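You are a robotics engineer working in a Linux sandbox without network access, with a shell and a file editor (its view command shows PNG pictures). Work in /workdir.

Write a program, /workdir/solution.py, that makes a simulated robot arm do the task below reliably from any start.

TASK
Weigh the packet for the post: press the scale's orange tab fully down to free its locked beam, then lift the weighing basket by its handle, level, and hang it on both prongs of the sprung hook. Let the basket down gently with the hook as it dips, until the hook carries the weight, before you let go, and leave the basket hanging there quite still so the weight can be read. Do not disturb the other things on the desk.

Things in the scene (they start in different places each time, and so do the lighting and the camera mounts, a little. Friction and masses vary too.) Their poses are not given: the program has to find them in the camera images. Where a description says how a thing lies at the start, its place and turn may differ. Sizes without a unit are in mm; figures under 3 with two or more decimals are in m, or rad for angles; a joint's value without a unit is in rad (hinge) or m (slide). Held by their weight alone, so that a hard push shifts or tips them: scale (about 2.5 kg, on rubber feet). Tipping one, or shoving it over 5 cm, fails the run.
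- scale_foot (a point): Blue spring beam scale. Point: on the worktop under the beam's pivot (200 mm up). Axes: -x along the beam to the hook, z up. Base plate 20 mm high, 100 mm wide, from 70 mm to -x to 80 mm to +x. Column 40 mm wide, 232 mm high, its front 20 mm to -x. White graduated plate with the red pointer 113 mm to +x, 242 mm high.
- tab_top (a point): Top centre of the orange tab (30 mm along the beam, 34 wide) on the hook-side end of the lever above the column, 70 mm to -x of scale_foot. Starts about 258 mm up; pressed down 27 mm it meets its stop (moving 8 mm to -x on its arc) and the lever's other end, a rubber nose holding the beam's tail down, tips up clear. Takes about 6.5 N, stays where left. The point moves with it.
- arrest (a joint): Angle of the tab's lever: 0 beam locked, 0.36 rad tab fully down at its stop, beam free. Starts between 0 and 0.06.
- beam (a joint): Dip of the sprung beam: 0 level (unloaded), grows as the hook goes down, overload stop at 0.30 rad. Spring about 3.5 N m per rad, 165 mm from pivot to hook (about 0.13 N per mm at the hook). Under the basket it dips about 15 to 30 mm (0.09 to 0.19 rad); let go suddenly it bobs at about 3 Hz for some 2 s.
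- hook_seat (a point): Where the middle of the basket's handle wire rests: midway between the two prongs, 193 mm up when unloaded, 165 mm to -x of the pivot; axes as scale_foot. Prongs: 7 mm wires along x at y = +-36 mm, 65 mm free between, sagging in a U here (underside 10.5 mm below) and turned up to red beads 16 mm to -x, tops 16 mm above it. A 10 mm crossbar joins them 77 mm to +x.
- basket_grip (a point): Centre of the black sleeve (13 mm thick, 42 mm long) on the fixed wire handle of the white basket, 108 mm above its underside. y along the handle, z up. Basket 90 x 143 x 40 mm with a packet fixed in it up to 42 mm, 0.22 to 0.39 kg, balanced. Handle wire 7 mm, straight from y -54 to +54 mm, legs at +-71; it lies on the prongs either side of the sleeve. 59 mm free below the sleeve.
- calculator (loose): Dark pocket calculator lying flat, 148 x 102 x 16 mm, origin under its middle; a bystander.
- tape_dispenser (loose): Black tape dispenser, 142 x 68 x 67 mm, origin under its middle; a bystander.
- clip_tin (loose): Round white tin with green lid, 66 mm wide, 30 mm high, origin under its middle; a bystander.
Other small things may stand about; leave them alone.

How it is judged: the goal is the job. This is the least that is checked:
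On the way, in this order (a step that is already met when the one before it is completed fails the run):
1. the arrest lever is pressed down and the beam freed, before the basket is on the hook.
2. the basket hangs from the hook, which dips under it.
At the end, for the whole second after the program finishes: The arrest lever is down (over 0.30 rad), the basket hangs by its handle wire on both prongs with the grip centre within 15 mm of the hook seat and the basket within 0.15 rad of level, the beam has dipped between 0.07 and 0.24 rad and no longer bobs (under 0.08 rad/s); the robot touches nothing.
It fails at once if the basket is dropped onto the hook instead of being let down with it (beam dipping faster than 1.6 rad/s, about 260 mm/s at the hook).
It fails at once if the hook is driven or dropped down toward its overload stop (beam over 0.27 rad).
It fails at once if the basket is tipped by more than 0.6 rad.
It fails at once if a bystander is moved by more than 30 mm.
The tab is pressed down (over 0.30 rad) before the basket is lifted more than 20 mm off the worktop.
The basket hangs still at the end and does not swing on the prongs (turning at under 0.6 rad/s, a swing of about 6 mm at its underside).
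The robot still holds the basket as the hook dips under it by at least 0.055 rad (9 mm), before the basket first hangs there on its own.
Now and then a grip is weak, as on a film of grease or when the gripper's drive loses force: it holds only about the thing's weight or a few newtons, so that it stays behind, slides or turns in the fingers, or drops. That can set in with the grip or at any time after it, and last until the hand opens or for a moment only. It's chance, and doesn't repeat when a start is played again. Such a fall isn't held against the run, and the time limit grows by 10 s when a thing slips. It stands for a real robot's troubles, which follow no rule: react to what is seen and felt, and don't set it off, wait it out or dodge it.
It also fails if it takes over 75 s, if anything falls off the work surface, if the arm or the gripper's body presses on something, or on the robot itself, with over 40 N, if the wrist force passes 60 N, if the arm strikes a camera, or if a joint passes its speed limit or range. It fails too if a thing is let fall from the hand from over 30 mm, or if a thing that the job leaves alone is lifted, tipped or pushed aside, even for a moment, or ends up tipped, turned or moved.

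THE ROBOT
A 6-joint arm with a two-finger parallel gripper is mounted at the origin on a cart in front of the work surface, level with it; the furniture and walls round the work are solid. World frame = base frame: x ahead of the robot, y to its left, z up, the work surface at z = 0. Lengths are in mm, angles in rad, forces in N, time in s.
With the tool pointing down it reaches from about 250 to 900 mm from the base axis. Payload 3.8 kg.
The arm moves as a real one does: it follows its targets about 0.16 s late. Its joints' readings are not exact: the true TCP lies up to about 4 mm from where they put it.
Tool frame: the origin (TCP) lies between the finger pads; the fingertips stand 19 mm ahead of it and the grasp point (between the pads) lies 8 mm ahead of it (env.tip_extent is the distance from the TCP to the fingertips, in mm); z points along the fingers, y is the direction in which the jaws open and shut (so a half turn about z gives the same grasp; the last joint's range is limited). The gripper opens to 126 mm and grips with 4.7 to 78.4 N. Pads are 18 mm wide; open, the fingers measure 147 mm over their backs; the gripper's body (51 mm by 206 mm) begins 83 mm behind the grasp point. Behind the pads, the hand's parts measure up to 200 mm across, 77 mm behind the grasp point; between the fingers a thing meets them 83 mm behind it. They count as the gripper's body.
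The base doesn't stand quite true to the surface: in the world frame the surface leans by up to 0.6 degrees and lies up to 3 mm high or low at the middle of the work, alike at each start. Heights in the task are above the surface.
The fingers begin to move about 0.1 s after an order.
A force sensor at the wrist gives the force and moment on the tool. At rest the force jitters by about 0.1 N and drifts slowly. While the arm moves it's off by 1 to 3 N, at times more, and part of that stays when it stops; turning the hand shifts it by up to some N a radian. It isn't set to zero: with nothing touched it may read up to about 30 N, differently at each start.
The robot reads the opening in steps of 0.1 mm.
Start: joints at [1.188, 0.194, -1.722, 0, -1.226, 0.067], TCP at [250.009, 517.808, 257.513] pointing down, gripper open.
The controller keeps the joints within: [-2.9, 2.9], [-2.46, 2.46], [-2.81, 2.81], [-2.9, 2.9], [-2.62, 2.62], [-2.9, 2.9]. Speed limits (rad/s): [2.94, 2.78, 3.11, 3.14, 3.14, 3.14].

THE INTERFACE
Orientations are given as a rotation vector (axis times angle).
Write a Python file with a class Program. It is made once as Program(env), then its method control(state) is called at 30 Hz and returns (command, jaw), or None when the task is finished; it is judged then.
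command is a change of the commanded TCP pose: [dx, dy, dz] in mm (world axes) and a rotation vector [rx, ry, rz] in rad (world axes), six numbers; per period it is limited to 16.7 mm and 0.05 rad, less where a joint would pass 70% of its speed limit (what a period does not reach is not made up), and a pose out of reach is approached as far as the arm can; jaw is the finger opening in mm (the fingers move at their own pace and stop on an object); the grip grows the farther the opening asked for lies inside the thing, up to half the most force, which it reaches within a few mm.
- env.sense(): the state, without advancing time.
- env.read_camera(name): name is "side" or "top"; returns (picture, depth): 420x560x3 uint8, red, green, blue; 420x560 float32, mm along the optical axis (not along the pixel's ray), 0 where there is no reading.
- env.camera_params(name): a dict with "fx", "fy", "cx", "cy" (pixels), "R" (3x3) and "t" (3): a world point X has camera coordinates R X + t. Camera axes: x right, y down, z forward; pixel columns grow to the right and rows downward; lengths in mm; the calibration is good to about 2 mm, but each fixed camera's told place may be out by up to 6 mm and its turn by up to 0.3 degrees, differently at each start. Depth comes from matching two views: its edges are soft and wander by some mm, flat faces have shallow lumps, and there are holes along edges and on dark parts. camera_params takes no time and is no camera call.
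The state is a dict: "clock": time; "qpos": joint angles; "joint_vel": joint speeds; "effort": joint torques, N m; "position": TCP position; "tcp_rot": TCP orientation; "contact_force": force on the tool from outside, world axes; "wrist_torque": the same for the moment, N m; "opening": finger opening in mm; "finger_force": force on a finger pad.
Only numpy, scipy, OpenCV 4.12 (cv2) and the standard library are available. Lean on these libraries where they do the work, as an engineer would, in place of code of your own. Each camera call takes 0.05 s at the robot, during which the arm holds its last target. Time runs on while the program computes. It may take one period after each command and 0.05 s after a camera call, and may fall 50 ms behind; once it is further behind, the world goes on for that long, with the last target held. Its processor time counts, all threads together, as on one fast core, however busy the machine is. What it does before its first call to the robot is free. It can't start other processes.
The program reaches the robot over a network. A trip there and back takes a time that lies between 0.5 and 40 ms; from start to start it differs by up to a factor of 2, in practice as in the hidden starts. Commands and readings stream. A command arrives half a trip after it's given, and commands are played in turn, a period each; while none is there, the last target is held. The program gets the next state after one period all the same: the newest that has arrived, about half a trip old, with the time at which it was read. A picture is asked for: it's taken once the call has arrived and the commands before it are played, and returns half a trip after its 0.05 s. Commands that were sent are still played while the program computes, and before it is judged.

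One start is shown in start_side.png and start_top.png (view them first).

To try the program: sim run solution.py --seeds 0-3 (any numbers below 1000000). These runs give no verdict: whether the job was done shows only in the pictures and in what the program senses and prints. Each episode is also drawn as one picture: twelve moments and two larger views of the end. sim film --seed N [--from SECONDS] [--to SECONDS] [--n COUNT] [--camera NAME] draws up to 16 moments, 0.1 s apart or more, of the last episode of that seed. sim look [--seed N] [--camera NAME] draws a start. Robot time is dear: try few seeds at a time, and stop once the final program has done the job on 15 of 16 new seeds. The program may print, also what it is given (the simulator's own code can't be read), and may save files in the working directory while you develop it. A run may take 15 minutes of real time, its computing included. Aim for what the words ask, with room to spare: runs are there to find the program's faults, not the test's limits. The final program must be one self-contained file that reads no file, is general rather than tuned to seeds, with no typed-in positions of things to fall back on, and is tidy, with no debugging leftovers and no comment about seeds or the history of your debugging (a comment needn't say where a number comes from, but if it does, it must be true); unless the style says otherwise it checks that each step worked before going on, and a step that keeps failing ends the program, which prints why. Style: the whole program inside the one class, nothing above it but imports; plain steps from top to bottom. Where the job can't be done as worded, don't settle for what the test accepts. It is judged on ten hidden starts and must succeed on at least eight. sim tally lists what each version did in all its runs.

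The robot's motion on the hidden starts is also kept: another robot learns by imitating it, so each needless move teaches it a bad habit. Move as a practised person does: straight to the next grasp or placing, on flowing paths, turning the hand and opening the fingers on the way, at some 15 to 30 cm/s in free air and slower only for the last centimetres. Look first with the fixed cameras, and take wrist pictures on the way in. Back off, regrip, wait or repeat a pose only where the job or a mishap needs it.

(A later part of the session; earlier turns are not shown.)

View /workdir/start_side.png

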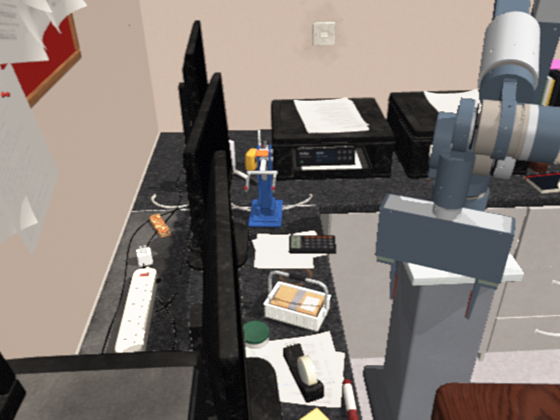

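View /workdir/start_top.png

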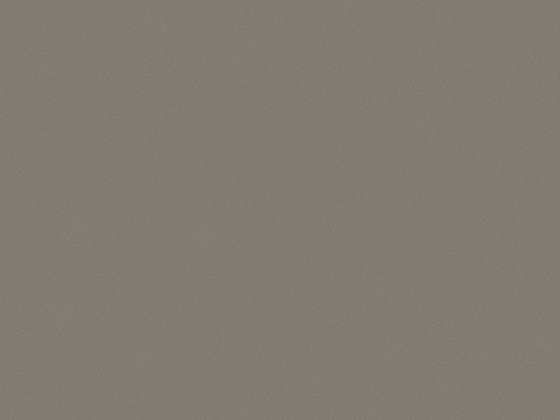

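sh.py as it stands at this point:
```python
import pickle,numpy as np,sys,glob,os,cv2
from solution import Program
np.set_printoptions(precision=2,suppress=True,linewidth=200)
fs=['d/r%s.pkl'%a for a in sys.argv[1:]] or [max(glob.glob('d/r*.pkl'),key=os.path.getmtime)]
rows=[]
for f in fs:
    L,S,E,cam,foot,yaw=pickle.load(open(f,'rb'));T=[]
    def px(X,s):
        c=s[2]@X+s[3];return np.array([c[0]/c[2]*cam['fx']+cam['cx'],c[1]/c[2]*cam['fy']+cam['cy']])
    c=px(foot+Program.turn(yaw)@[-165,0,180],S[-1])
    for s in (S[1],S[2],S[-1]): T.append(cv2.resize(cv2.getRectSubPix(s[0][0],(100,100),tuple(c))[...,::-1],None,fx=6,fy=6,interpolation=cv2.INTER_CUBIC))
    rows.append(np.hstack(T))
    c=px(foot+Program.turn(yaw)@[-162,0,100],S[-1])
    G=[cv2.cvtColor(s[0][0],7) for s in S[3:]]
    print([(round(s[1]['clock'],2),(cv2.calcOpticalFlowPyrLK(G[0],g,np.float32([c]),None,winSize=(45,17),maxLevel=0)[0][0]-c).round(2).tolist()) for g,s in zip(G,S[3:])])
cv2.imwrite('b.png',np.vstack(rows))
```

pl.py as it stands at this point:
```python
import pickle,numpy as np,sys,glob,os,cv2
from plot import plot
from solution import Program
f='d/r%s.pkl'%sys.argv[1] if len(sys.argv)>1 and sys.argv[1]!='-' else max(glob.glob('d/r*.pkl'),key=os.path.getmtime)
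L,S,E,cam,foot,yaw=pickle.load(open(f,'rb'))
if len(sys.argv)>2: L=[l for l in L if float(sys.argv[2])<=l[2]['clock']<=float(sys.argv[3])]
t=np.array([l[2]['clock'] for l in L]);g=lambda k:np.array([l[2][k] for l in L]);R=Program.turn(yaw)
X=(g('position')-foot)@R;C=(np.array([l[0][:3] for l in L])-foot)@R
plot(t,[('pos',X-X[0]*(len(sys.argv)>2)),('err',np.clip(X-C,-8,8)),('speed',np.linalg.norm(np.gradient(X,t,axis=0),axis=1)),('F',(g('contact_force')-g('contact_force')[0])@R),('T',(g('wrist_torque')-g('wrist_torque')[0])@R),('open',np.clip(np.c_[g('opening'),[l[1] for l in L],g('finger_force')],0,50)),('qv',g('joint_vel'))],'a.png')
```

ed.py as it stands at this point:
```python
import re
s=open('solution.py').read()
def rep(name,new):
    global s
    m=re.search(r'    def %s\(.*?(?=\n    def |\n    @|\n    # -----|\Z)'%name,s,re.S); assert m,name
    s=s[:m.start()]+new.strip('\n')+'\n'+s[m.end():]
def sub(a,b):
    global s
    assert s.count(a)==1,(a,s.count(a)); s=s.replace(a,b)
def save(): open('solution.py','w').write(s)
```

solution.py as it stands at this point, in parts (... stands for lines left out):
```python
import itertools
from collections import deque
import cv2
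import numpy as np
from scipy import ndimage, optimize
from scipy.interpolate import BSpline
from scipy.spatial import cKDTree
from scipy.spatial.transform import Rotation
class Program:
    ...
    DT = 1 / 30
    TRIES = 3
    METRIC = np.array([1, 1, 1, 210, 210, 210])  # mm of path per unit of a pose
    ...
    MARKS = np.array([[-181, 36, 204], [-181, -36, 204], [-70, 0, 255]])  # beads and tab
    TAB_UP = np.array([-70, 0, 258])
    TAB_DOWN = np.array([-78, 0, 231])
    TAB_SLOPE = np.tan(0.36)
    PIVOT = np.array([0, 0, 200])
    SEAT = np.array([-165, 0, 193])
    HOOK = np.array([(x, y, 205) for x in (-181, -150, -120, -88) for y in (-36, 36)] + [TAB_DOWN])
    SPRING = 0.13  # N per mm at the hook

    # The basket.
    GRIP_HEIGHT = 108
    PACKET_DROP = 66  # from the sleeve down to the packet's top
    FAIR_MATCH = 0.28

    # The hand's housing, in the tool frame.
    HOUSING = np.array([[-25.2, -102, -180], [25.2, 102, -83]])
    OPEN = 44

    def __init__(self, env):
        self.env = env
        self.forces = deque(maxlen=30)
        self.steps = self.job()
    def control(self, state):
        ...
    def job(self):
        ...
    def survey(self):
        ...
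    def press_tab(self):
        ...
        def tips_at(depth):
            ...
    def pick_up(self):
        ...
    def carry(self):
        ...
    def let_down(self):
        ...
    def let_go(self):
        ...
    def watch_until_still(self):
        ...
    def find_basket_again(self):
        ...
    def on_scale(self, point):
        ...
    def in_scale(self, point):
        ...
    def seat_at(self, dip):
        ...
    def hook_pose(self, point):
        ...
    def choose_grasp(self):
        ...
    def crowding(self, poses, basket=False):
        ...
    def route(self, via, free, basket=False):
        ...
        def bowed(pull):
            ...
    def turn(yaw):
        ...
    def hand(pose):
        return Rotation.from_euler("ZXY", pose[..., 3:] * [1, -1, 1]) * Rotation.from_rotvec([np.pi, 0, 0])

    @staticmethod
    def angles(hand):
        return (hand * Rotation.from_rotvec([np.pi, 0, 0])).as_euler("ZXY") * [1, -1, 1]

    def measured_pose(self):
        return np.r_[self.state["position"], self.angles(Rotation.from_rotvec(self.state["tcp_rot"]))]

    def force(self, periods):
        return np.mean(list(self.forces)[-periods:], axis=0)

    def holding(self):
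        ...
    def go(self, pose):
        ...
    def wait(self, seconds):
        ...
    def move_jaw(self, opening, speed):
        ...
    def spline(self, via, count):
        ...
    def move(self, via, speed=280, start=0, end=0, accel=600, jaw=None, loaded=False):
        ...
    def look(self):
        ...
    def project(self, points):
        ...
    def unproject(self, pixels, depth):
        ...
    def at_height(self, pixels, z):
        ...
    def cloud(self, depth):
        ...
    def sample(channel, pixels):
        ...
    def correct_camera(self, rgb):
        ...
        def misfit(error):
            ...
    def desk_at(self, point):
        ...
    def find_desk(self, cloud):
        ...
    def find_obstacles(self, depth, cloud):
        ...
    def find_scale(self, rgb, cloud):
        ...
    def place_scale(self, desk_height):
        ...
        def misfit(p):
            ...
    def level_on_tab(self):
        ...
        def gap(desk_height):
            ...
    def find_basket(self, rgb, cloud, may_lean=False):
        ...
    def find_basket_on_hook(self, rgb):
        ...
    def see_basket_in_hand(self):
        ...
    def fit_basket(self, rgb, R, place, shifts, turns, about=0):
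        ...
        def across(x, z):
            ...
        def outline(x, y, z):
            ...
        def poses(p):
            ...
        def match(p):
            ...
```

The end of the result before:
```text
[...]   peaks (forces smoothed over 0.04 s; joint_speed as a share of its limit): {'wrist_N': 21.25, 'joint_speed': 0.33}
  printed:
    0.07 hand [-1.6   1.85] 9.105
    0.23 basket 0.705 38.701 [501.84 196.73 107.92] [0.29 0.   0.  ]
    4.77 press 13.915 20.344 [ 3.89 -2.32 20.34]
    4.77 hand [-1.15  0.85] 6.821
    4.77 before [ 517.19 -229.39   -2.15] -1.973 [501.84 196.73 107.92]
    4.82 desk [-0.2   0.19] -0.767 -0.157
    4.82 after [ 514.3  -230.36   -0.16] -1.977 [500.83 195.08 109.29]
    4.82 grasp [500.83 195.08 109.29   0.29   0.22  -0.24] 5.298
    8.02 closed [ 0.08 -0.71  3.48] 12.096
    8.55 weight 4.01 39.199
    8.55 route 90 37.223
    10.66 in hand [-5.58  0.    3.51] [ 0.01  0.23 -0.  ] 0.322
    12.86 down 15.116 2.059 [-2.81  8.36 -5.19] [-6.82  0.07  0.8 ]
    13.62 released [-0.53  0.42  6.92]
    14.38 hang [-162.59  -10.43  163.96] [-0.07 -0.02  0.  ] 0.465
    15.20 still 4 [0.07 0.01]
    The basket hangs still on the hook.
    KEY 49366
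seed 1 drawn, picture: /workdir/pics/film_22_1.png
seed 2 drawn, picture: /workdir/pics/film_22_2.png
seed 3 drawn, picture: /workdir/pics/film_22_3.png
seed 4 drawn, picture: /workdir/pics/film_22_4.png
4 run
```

```bash
cd /workdir; python3 sh.py 47074 49366 49947 >/dev/null; python3 pl.py 49366 8 15; cp a.png c.png; python3 pl.py 47074 5 16; sim film --seed 4 --from 9.5 --to 14.5 --n 12 --camera side;  sim film --seed 1 --from 6.5 --to 12 --n 12 --camera side
```

View /workdir/b.png

View /workdir/c.png

View /workdir/a.png

```text
picture: /workdir/pics/part_0_4.png
picture: /workdir/pics/part_1_1.png
```

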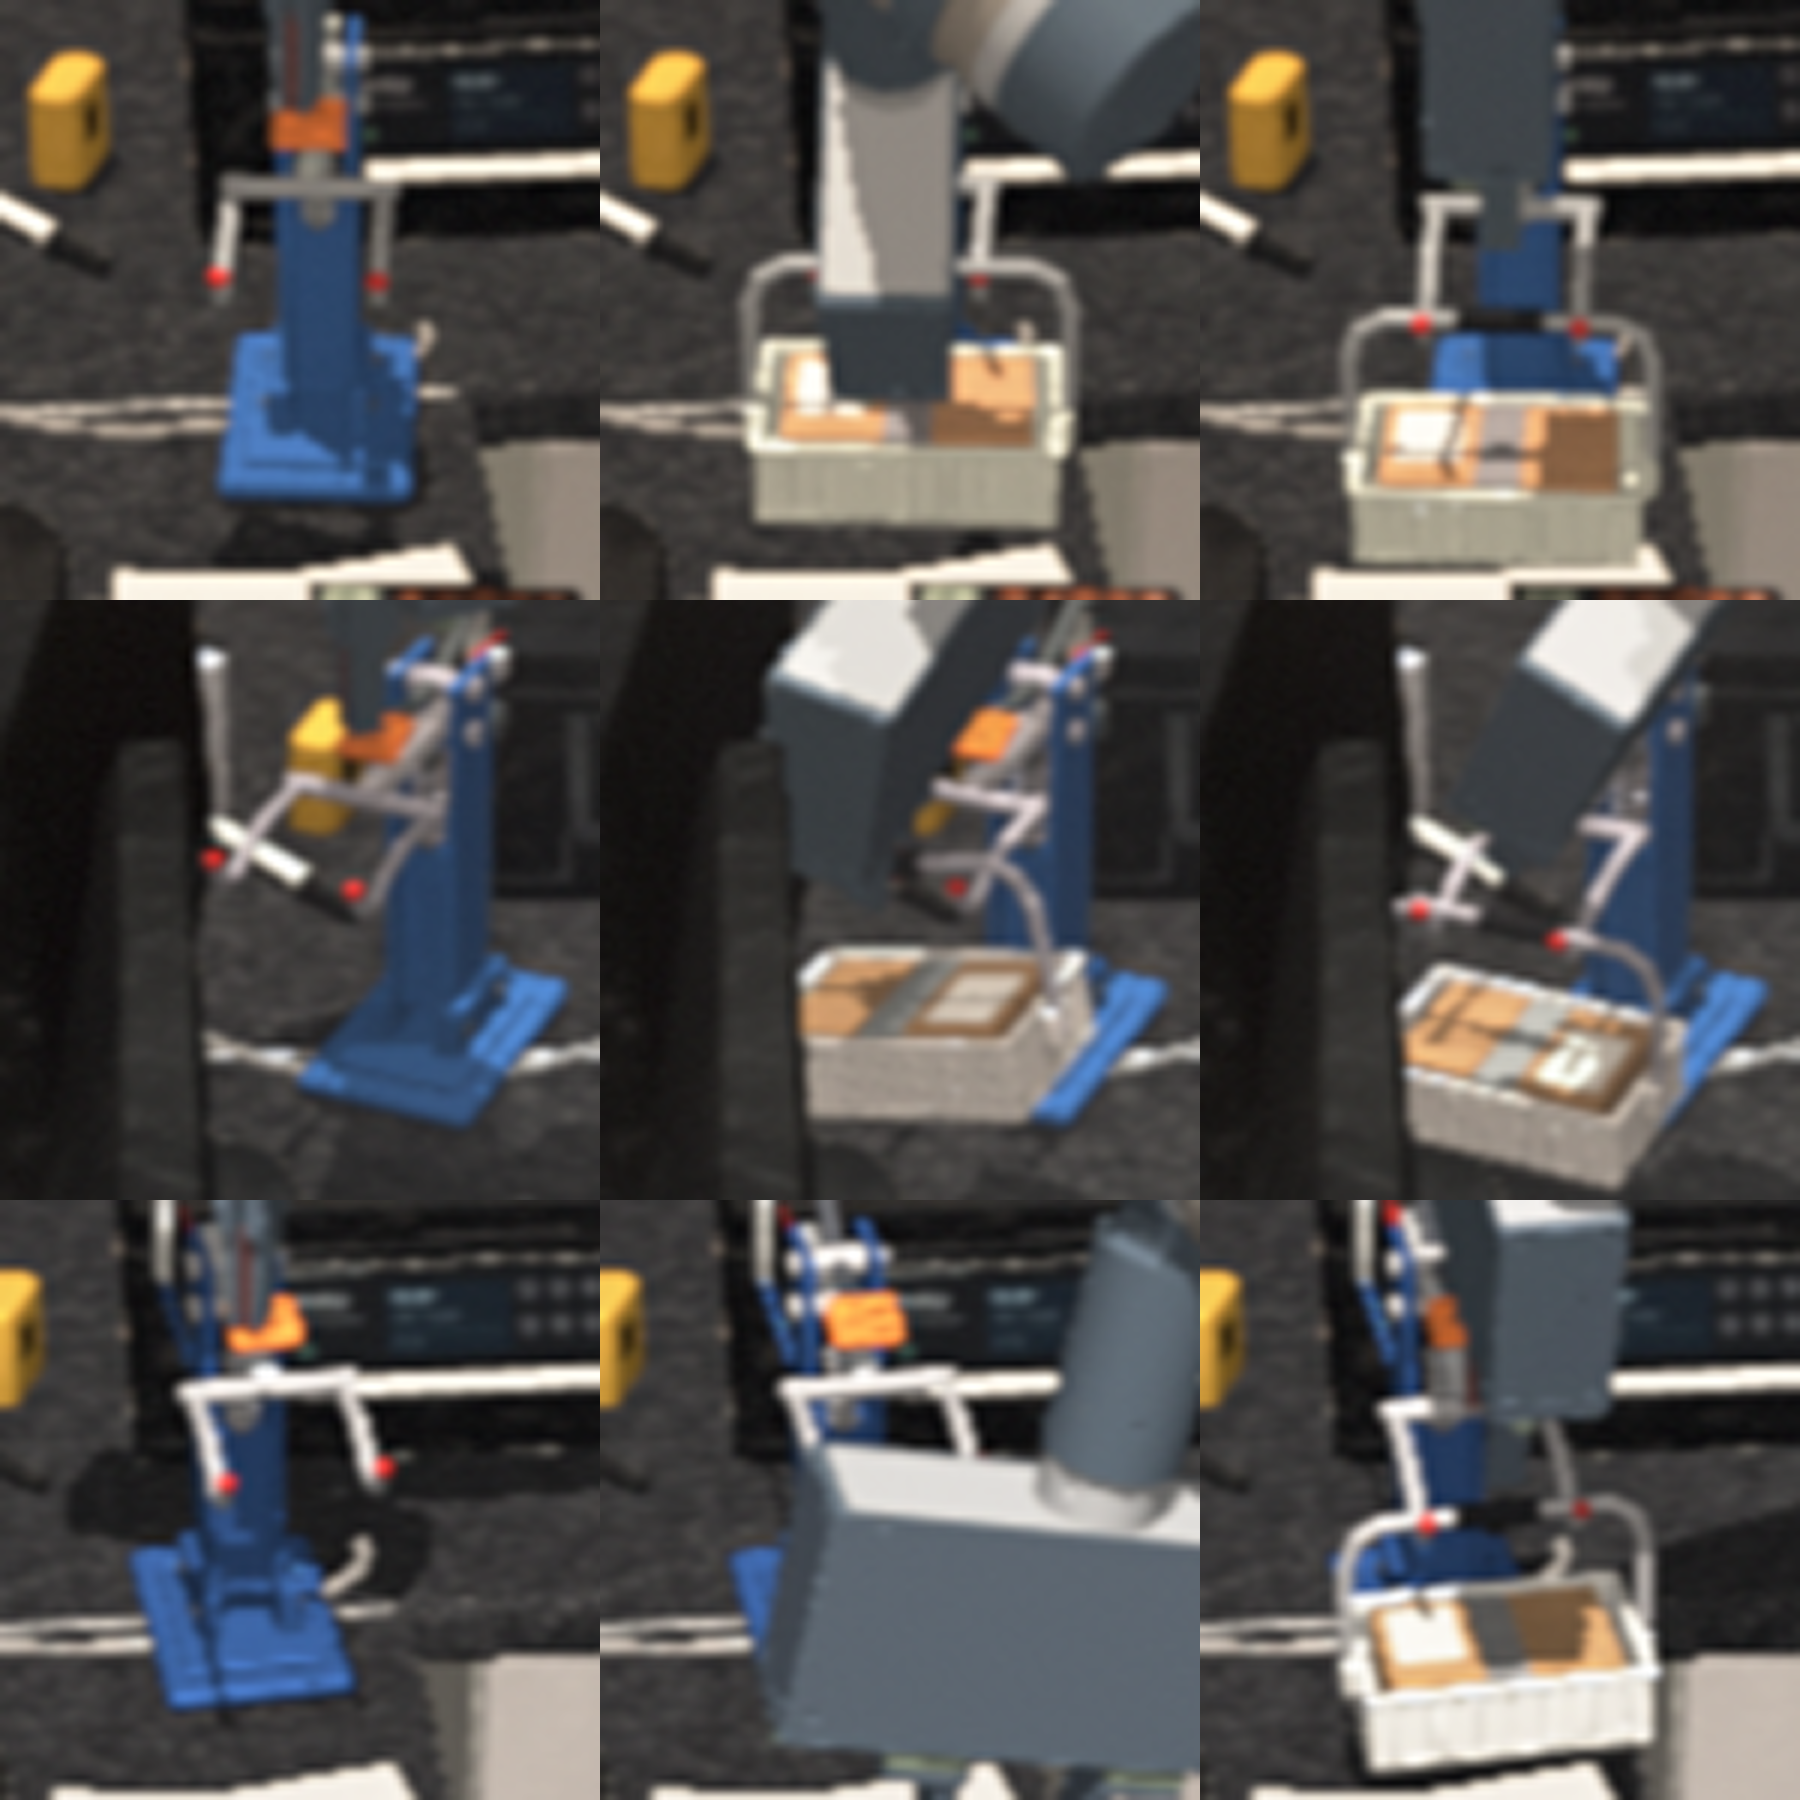

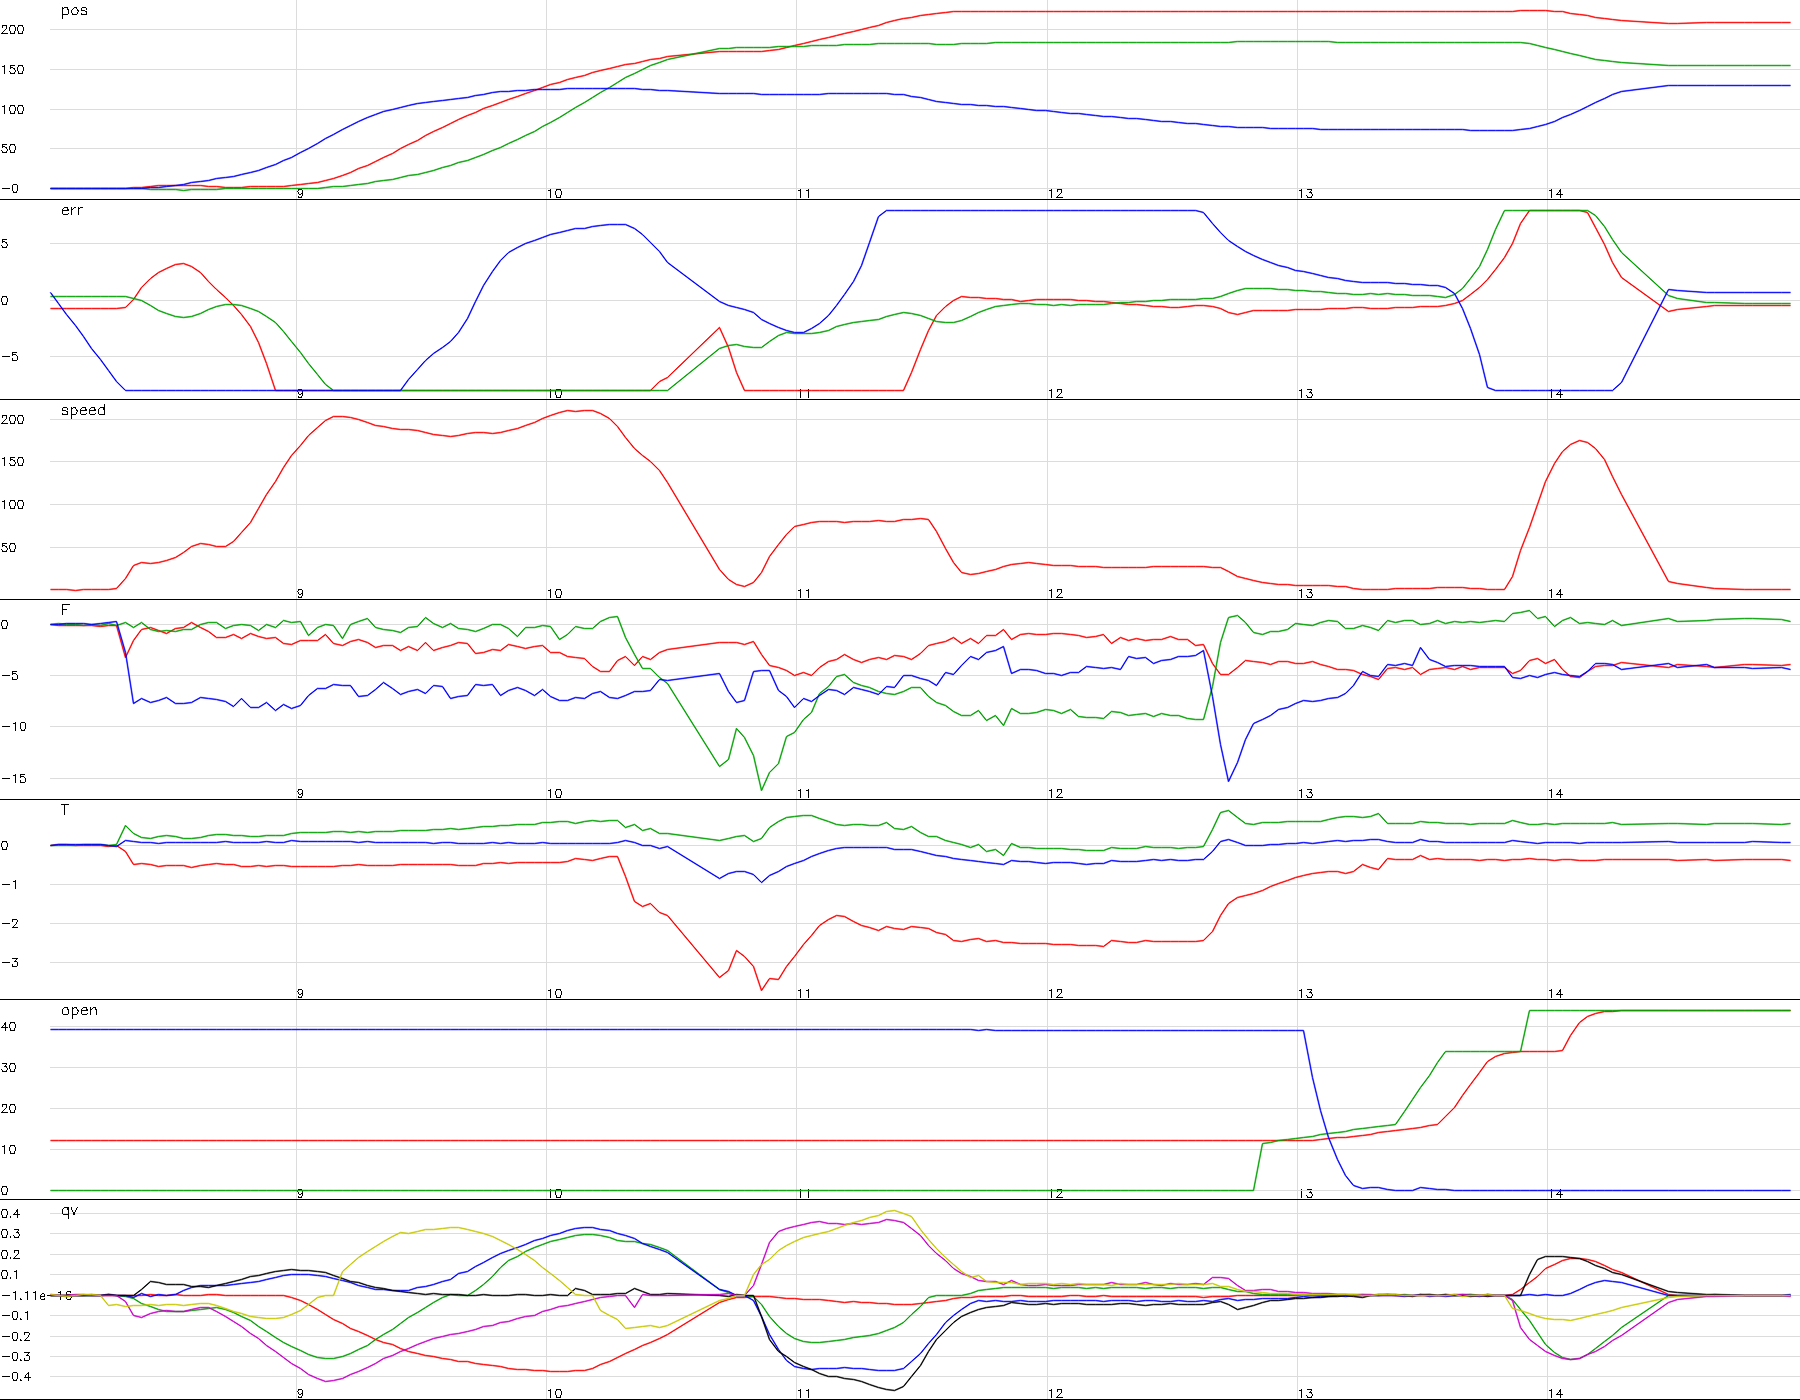

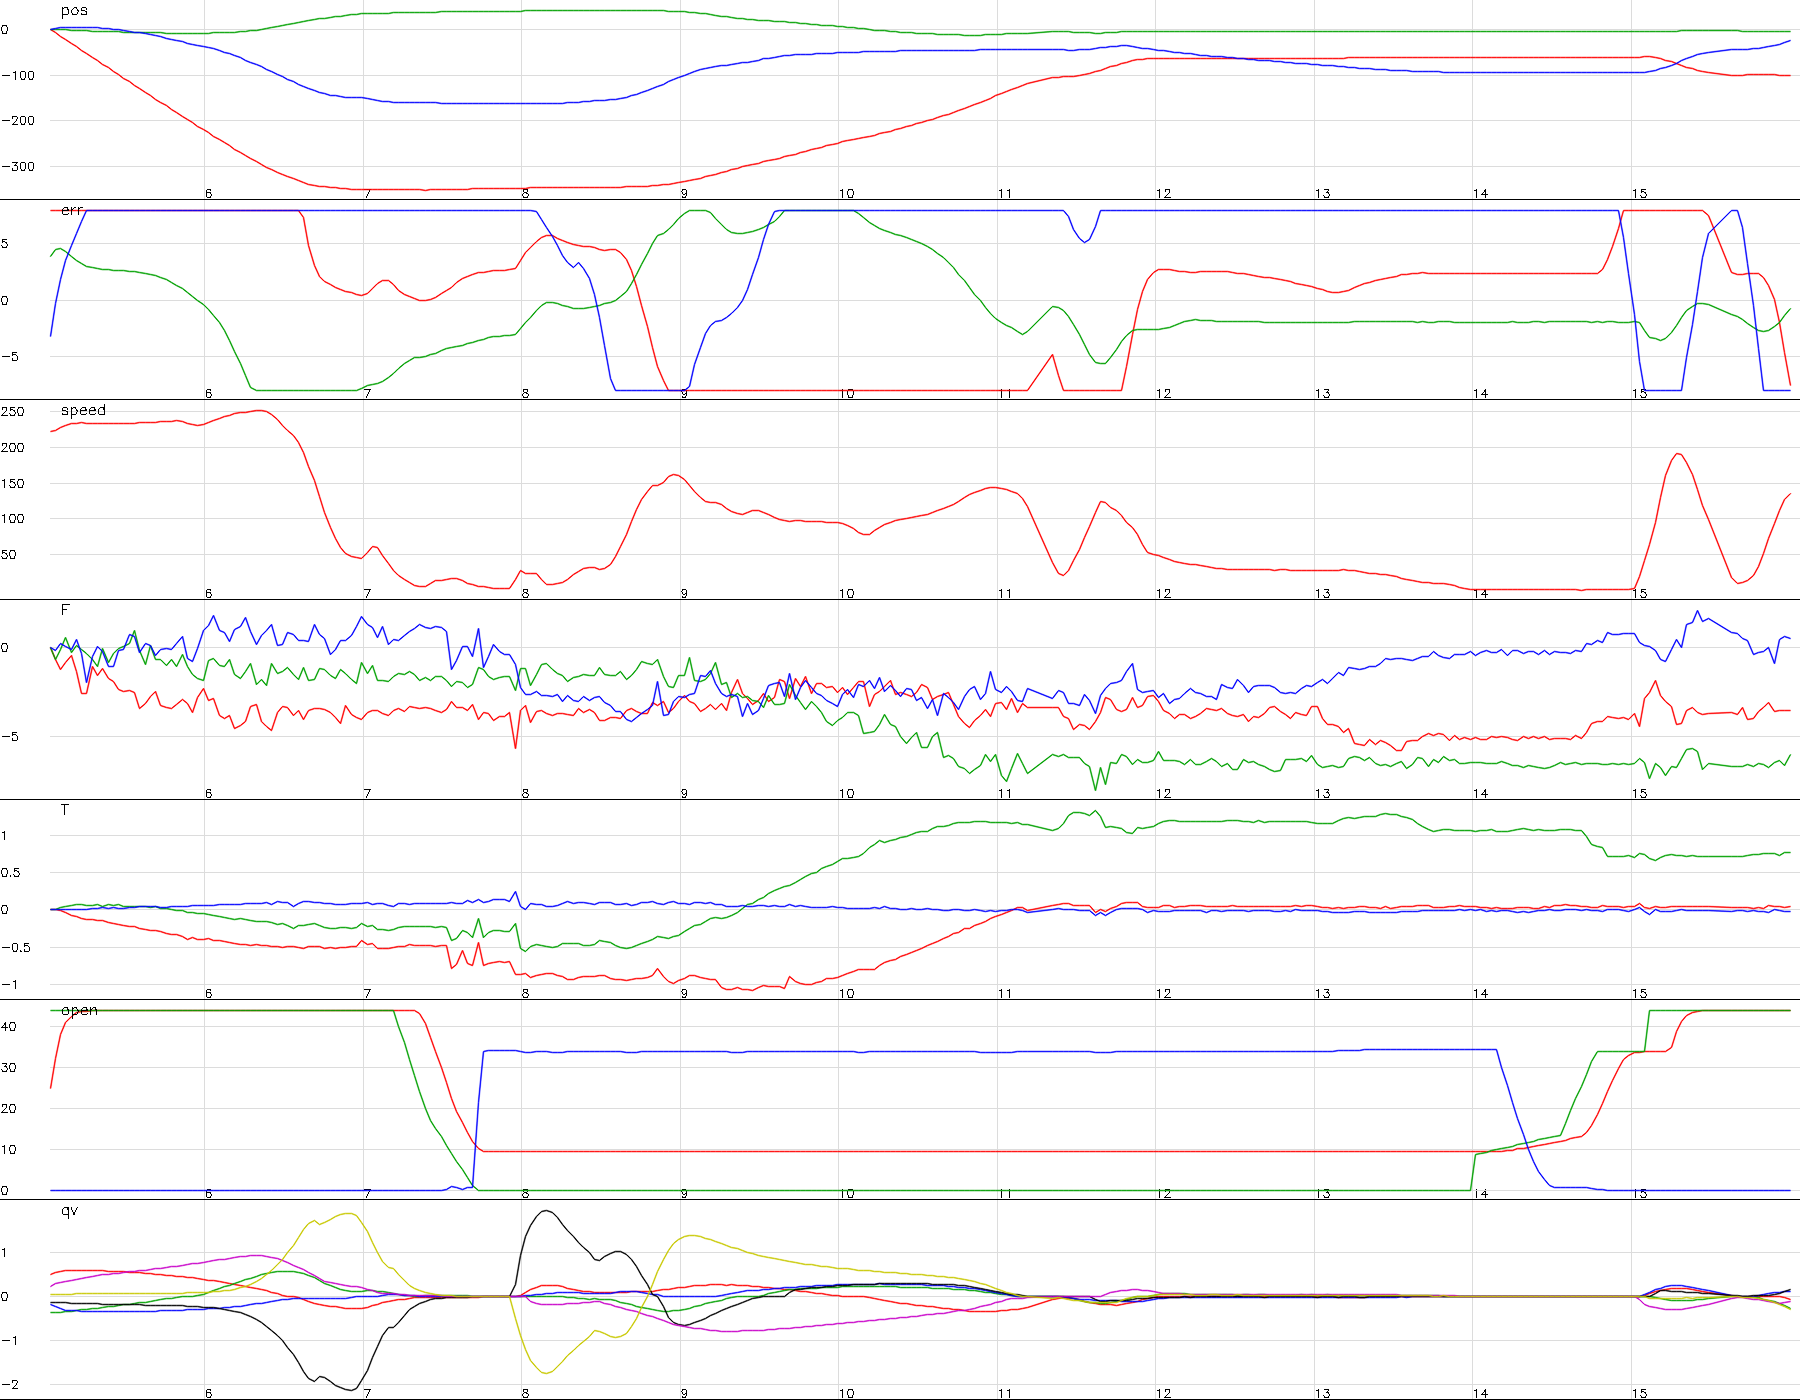

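```bash
cd /workdir; cat > t6.py <<'E'
import pickle,glob,numpy as np
from solution import *
np.set_printoptions(precision=2,suppress=True,linewidth=200)
L,S,E,cam,foot,yaw=pickle.load(open('d/r49366.pkl','rb'))
P=Program(None)
for p,j,s in L:
    if 10.2<s['clock']<10.5 or 12.5<s['clock']<12.9 or 11.5<s['clock']<11.65:
        P.state=s;m=P.measured_pose();print(round(s['clock'],2),m,m[:3]+P.turn(m[3])@[71.5,45,-68],s['contact_force'])
# forearm model
Q=[];X=[];Z=[]
for f in glob.glob('d/r*.pkl'):
    for p,j,s in pickle.load(open(f,'rb'))[0][::5]: Q.append(s['qpos']);X.append(s['position']);Z.append(Rotation.from_rotvec(s['tcp_rot']).apply([0,0,1]))
Q,X,Z=map(np.array,(Q,X,Z))
def fk(p,q):
    r=lambda a,v:Rotation.from_rotvec(np.outer(a,v))
    R1=r(q[:,0],[0,0,1]);R2=R1*r(q[:,1],[0,1,0]);R3=R2*r(-q[:,2],[0,1,0]);R4=R3*r(q[:,3]*sg,[0,0,1]);R5=R4*r(-q[:,4],[0,1,0])
    return R1.apply(p[:3])+R2.apply([p[3],0,p[4]])+R3.apply([p[5],0,p[6]])+R4.apply([0,p[7],0])+R5.apply([p[8],0,p[9]]),R5.apply([0,0,1])
for sg in (1,-1):
    r=optimize.least_squares(lambda p:(fk(p,Q)[0]-X).ravel(),np.zeros(10));print(sg,r.x,r.fun.std(),abs(fk(r.x,Q)[1]-Z).max())
for f in glob.glob('d/r*.pkl'):
    L=pickle.load(open(f,'rb'))[0];i=np.argmin([l[2]['position'][2] for l in L]);print(f,L[i][0],L[i][2]['qpos'])
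# monitor face
for f in sorted(glob.glob('d/r*.pkl')):
    L,S,E,cam,foot,yaw=pickle.load(open(f,'rb'));P.cam_R,P.cam_t=S[-1][2:];P.focal=np.array([cam['fx'],cam['fy']]);P.centre=np.array([cam['cx'],cam['cy']])
    d=S[0][0][1];W=P.cloud(d);k=(W[...,0]>600)&(W[...,0]<700)&(W[...,1]>-290)&(W[...,1]<200)&(W[...,2]>200)&(W[...,2]<400);p=W[k]
    A=np.c_[p[:,1]+65,p[:,2]-140,np.ones(len(p))];c=optimize.least_squares(lambda c:A@c-p[:,0],[0,0,640],loss='cauchy',f_scale=1).x;print(f,len(p),c*[100,100,1])
    sm=ndimage.maximum_filter(d,3)-ndimage.minimum_filter(d,3)<60;p=W[sm&(W[...,2]>290)&(W[...,2]<600)&(W[...,0]>560)]
    print(np.array([p[abs(p[:,1]-y)<20,0].min() for y in range(-200,350,50)]))
E
python3 t6.py
```

View /workdir/pics/film_22_4.png

```text
10.22 [554.32  11.55 236.41  -0.37   0.21  -0.25] [637.2   27.93 168.41] [-6.49  6.16 -6.84]
10.25 [559.14   6.71 236.51  -0.37   0.21  -0.25] [642.15  22.4  168.51] [-6.12  6.01 -7.4 ]
10.28 [563.82   2.09 236.57  -0.38   0.21  -0.25] [646.94  17.18 168.57] [-6.42  4.99 -7.52]
10.32 [568.23  -2.3  236.55  -0.39   0.21  -0.25] [651.43  12.35 168.55] [-8.48  5.37 -7.26]
10.35 [572.02  -6.5  236.24  -0.39   0.22  -0.25] [655.3    7.74 168.24] [-9.63  6.9  -6.8 ]
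10.38 [575.59 -10.43 235.62  -0.4    0.22  -0.25] [658.92   3.47 167.62] [-11.24   6.63  -6.86]
10.42 [579.11 -14.17 234.94  -0.4    0.22  -0.25] [662.48  -0.53 166.94] [-11.15   6.92  -6.73]
10.45 [582.36 -17.68 234.17  -0.4    0.22  -0.24] [665.77  -4.25 166.17] [-12.17   6.6   -5.67]
10.48 [585.37 -20.93 233.38  -0.4    0.22  -0.24] [668.8   -7.63 165.38] [-12.9    6.53  -5.77]
11.53 [581.9  -77.85 222.72  -0.46   0.23  -0.46] [665.97 -69.59 154.72] [-14.16   6.67  -5.82]
11.56 [581.11 -78.96 220.4   -0.46   0.23  -0.46] [665.19 -70.79 152.4 ] [-14.78   6.7   -6.3 ]
11.59 [580.66 -79.7  218.69  -0.47   0.23  -0.46] [664.75 -71.61 150.69] [-15.16   6.7   -5.03]
11.62 [580.48 -80.26 217.51  -0.47   0.23  -0.46] [664.58 -72.24 149.51] [-15.85   6.6   -5.17]
12.53 [582.04 -81.64 193.76  -0.47   0.22  -0.47] [666.16 -73.81 125.76] [-16.1    6.86  -3.48]
12.56 [582.05 -81.71 192.86  -0.47   0.22  -0.47] [666.17 -73.88 124.86] [-16.36   7.01  -3.48]
12.59 [582.06 -81.81 191.96  -0.47   0.22  -0.47] [666.18 -73.98 123.96] [-16.26   7.57  -3.3 ]
12.62 [582.05 -81.88 191.04  -0.47   0.22  -0.47] [666.16 -74.05 123.04] [-16.25   7.45  -2.83]
12.66 [582.14 -81.82 190.12  -0.47   0.22  -0.48] [666.26 -73.99 122.12] [-12.63   7.92  -7.31]
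12.69 [582.38 -81.69 189.3   -0.47   0.22  -0.48] [666.5  -73.82 121.3 ] [ -8.22   7.22 -12.01]
12.72 [582.74 -81.44 188.53  -0.47   0.22  -0.48] [666.86 -73.53 120.53] [ -5.99   6.21 -15.59]
12.76 [583.06 -81.43 188.02  -0.47   0.22  -0.48] [667.17 -73.44 120.02] [ -6.09   5.49 -13.79]
12.79 [583.13 -81.61 187.57  -0.47   0.22  -0.48] [667.22 -73.55 119.57] [ -7.01   5.24 -11.48]
12.82 [583.1  -81.77 187.22  -0.47   0.22  -0.48] [667.19 -73.65 119.22] [-7.84  5.64 -9.92]
12.86 [583.08 -81.79 186.88  -0.46   0.22  -0.48] [667.16 -73.59 118.88] [-7.94  5.83 -9.53]
12.89 [583.04 -81.79 186.59  -0.46   0.22  -0.48] [667.12 -73.54 118.59] [-7.65  5.9  -9.15]
1 [ -0.    15.4  309.58   0.   459.83   0.   515.69 -54.02   0.   328.86] 1.2805275663878234e-12 1.1102230246251565e-15
-1 [  78.44 -197.51   55.15   62.61  182.7  -119.74  361.18  113.9    51.56  -29.84] 38.73967919869942 0.9648022876212787
d/r47074.pkl [551.68 261.15 109.79   1.98   0.65   0.  ] [ 0.41  0.12 -2.38 -1.64 -0.    0.07]
d/r48467.pkl [468.87 242.2  110.02  -0.48   0.22   0.  ] [ 0.61  0.38 -1.83 -0.11 -1.12  1.15]
d/r49366.pkl [500.83 195.08 109.29   0.29   0.22  -0.24] [ 0.6   0.18 -2.16 -0.45 -0.69  0.62]
d/r49947.pkl [447.78 250.17 109.82   1.68   0.22   0.  ] [ 0.66  0.12 -2.18 -0.18 -0.67 -0.89]
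d/r47585.pkl [494.95 170.97 108.34  -0.76   0.22  -0.24] [ 0.58  0.34 -1.93 -0.33 -1.05  1.51]
d/r47074.pkl 1157 [  6.32   5.35 644.47]
[643.1  645.12 648.4  652.42 657.25 656.22 660.46 663.49 666.35 618.34 613.08]
d/r47585.pkl 932 [  5.73   4.53 644.41]
[641.46 644.67 647.   650.41 653.79 657.07 659.48 663.99 665.39 619.14 613.72]
d/r48467.pkl 1041 [  7.06   3.74 648.71]
[643.18 647.86 652.22 656.01 657.92 659.06 661.77 662.04 661.8  617.22 613.8 ]
d/r49366.pkl 995 [  6.79   4.95 642.04]
[643.77 643.25 645.42 650.51 653.32 658.6  661.45 660.07 665.54 618.81 617.4 ]
d/r49947.pkl 1159 [  4.51   8.6  639.44]
[643.73 647.27 649.44 652.7  654.15 660.97 662.87 661.22 664.91 667.75 616.06]
```

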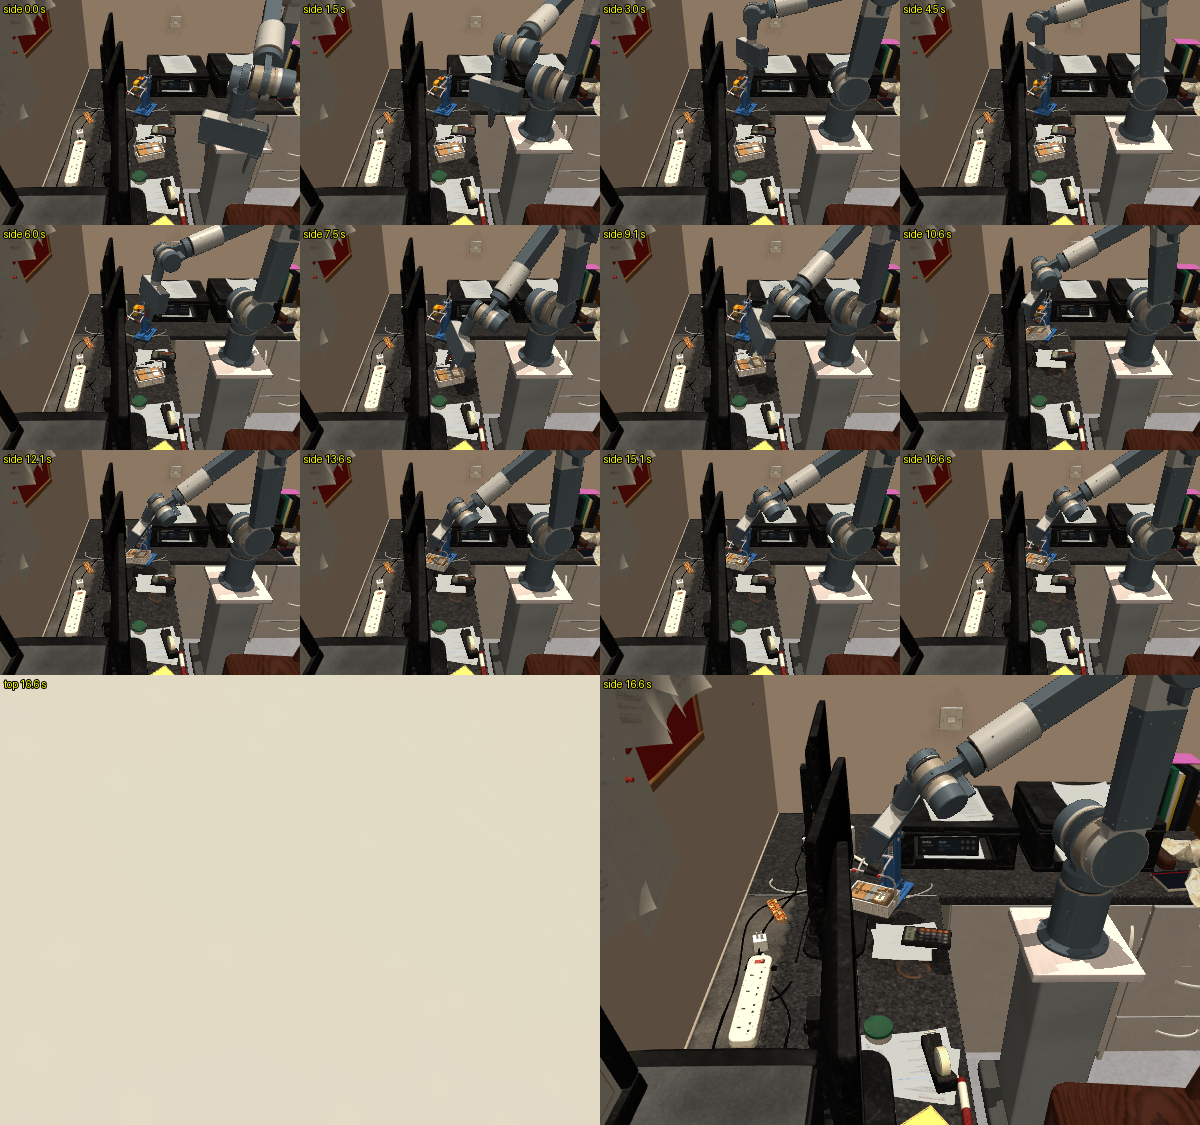

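```bash
cd /workdir; cat > e2.py <<'E'
from ed import *
sub('''    def measured_pose(self):''','''    def joints(self, poses):
        """The arm's joint angles for hand poses, by iterating over the wrist's sideways offset."""
        shoulder, upper, fore, aside, offset, tool = self.LINKS
        x, _, z = self.hand(poses).as_matrix().transpose(2, 0, 1)
        wrist = centre = poses[:, :3] - tool * z - [0, 0, shoulder]
        for _ in range(6):
            reach = np.hypot(centre[:, 0], centre[:, 1])
            span = np.hypot(reach, centre[:, 2])
            base = np.arctan2(centre[:, 1], centre[:, 0]) - np.arcsin(aside / reach)
            elbow = np.arccos(np.clip((span ** 2 - upper ** 2 - fore ** 2) / (2 * upper * fore), -1, 1))
            arm = np.arctan2(reach, centre[:, 2]) - np.arctan2(fore * np.sin(elbow), upper + fore * np.cos(elbow))
            forearm = Rotation.from_euler("ZY", np.c_[base, arm + elbow])
            bend_axis = np.cross(forearm.apply([0, 0, 1]), z)
            bend_axis /= np.linalg.norm(bend_axis, axis=1, keepdims=True)
            centre = wrist + offset * bend_axis
        seen = forearm.inv().apply(z)
        spin = np.arctan2(np.sum(x * bend_axis, axis=1), np.sum(x * np.cross(bend_axis, z), axis=1))
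        return np.c_[base, arm, -elbow, np.arctan2(seen[:, 1], seen[:, 0]), -np.arccos(seen[:, 2]),
                     spin % (2 * np.pi) - np.pi]

    def measured_pose(self):''')
sub('''    # The hand's housing, in the tool frame.
''','''    # The arm: shoulder height, upper arm, forearm, shoulder and wrist offsets, wrist to TCP.
    LINKS = (309.6, 459.8, 515.7, 15.4, 54.0, 328.9)
    # The hand's housing, in the tool frame.
''')
save()
E
python3 e2.py; cat > t7.py <<'E'
import pickle,glob,numpy as np
from solution import *
np.set_printoptions(precision=2,suppress=True,linewidth=200)
P=Program(None)
for f in glob.glob('d/r*.pkl'):
    L=pickle.load(open(f,'rb'))[0];M=[]
    for l in L: P.state=l[2];M.append(P.measured_pose())
    Q=np.array([l[2]['qpos'] for l in L]);k=Q[:,4]<-.25;print(f,abs(P.joints(np.array(M))-Q)[k].max(0))
L=pickle.load(open('d/r49947.pkl','rb'))[0]
for p,j,s in L:
    if 7.6<s['clock']<9.6: print(round(s['clock'],2),s['position'][2].round(1),round(s['opening'],1),round(s['finger_force'],1),s['contact_force'])
E
python3 t7.py
```

```text
d/r47074.pkl [0. 0. 0. 0. 0. 0.]
d/r48467.pkl [0. 0. 0. 0. 0. 0.]
d/r49366.pkl [0. 0. 0. 0. 0. 0.]
d/r49947.pkl [0. 0. 0. 0. 0. 0.]
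d/r47585.pkl [0. 0. 0. 0. 0. 0.]
7.62 111.2 35.0 0.0 [-0.5  -1.24 -8.5 ]
7.66 111.2 31.1 0.0 [-0.28 -1.25 -8.47]
7.69 111.2 27.2 0.0 [-0.59 -1.32 -8.4 ]
7.72 111.1 23.3 0.0 [-0.37 -1.35 -8.64]
7.76 111.1 19.9 0.0 [-0.52 -1.4  -8.63]
7.79 111.1 17.1 0.0 [-0.47 -1.16 -8.55]
7.83 111.0 14.7 0.3 [-1.32 -1.46 -9.36]
7.86 111.0 12.7 9.4 [-0.37 -1.51 -9.54]
7.89 111.0 12.1 39.2 [-0.01 -1.07 -8.88]
7.92 111.0 12.1 39.2 [-0.13 -0.91 -8.72]
7.96 111.0 12.1 39.2 [-0.02 -1.   -8.62]
7.99 111.0 12.1 39.2 [-0.18 -0.98 -8.73]
8.03 111.0 12.1 39.2 [-0.06 -0.99 -8.59]
8.06 111.0 12.1 39.2 [-0.12 -1.03 -8.62]
8.09 111.0 12.4 16.3 [-0.12 -1.02 -8.83]
8.12 111.0 12.5 13.0 [-0.04 -0.99 -8.82]
8.16 111.0 12.5 12.3 [-0.15 -0.93 -8.89]
8.19 111.0 12.5 12.1 [-0.03 -1.   -9.01]
8.22 111.0 12.5 12.1 [-0.27 -1.14 -8.85]
8.26 111.0 12.5 12.0 [-0.2  -1.07 -8.92]
8.29 111.0 12.5 12.0 [-0.15 -0.95 -8.84]
8.32 111.0 12.5 12.0 [ 0.85 -0.1  -7.74]
8.36 111.0 12.5 12.0 [ 0.11 -0.44 -9.  ]
8.39 111.2 12.5 12.0 [  0.05  -1.25 -10.5 ]
8.43 111.9 12.5 12.0 [ 0.62 -1.39 -9.99]
8.46 112.8 12.5 12.0 [  0.81  -1.29 -10.36]
8.49 113.9 12.5 12.0 [ -0.54  -1.92 -10.8 ]
8.53 115.4 12.5 12.0 [ -0.66  -1.71 -10.61]
8.56 117.1 12.5 12.0 [ -0.82  -1.5  -10.88]
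8.59 119.0 12.5 12.0 [ -0.21  -1.52 -11.09]
8.62 120.8 12.5 12.0 [ -0.33  -1.9  -10.29]
8.66 122.4 12.5 12.0 [ -0.26  -1.16 -10.08]
8.69 123.6 12.5 12.0 [-0.56 -1.59 -9.81]
8.72 124.3 12.5 12.0 [ 0.19 -1.26 -9.7 ]
8.76 124.4 12.5 12.0 [-0.59 -1.61 -7.83]
8.79 124.4 12.5 12.0 [-0.34 -1.67 -8.01]
8.82 124.4 12.5 12.0 [-0.14 -1.74 -8.28]
8.86 124.4 12.5 12.0 [-1.88 -2.41 -7.23]
8.89 124.1 12.5 12.0 [-1.5  -2.2  -7.58]
8.93 123.6 12.5 12.0 [-0.95 -1.53 -7.27]
8.96 122.7 12.5 12.0 [-1.53 -1.45 -7.34]
8.99 121.5 12.5 12.0 [-1.42 -1.33 -6.28]
9.03 119.9 12.5 12.0 [ 0.92 -1.6  -6.45]
9.06 118.2 12.5 12.0 [ 1.56 -1.   -6.13]
9.09 116.3 12.5 12.0 [ 1.12 -1.11 -6.53]
9.12 114.6 12.5 12.0 [ 1.22 -1.71 -7.17]
9.16 113.3 12.5 12.0 [ 0.95 -1.67 -7.52]
9.19 112.2 12.5 12.0 [ 0.91 -1.1  -7.47]
9.22 111.6 12.5 12.0 [ 0.99 -1.26 -7.87]
9.26 111.3 12.5 12.0 [ 0.9  -0.98 -7.53]
9.29 111.0 12.5 12.0 [ 0.93 -1.21 -7.37]
9.32 111.0 12.5 12.0 [ 1.11 -1.27 -7.18]
9.36 111.0 12.1 39.2 [ 0.61 -1.61 -5.53]
9.39 111.0 12.4 20.0 [ 0.17 -1.31 -5.35]
9.43 111.0 12.5 10.6 [ 0.11 -1.13 -5.4 ]
9.46 111.0 12.8 4.5 [ 0.42 -0.73 -5.21]
9.49 110.9 13.0 0.7 [ 1.01 -0.66 -6.71]
9.53 110.9 13.2 0.3 [ 0.26 -1.08 -7.85]
9.56 110.8 13.5 0.0 [-0.23 -1.44 -8.27]
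9.59 110.7 13.7 0.0 [-0.28 -1.41 -8.45]
```

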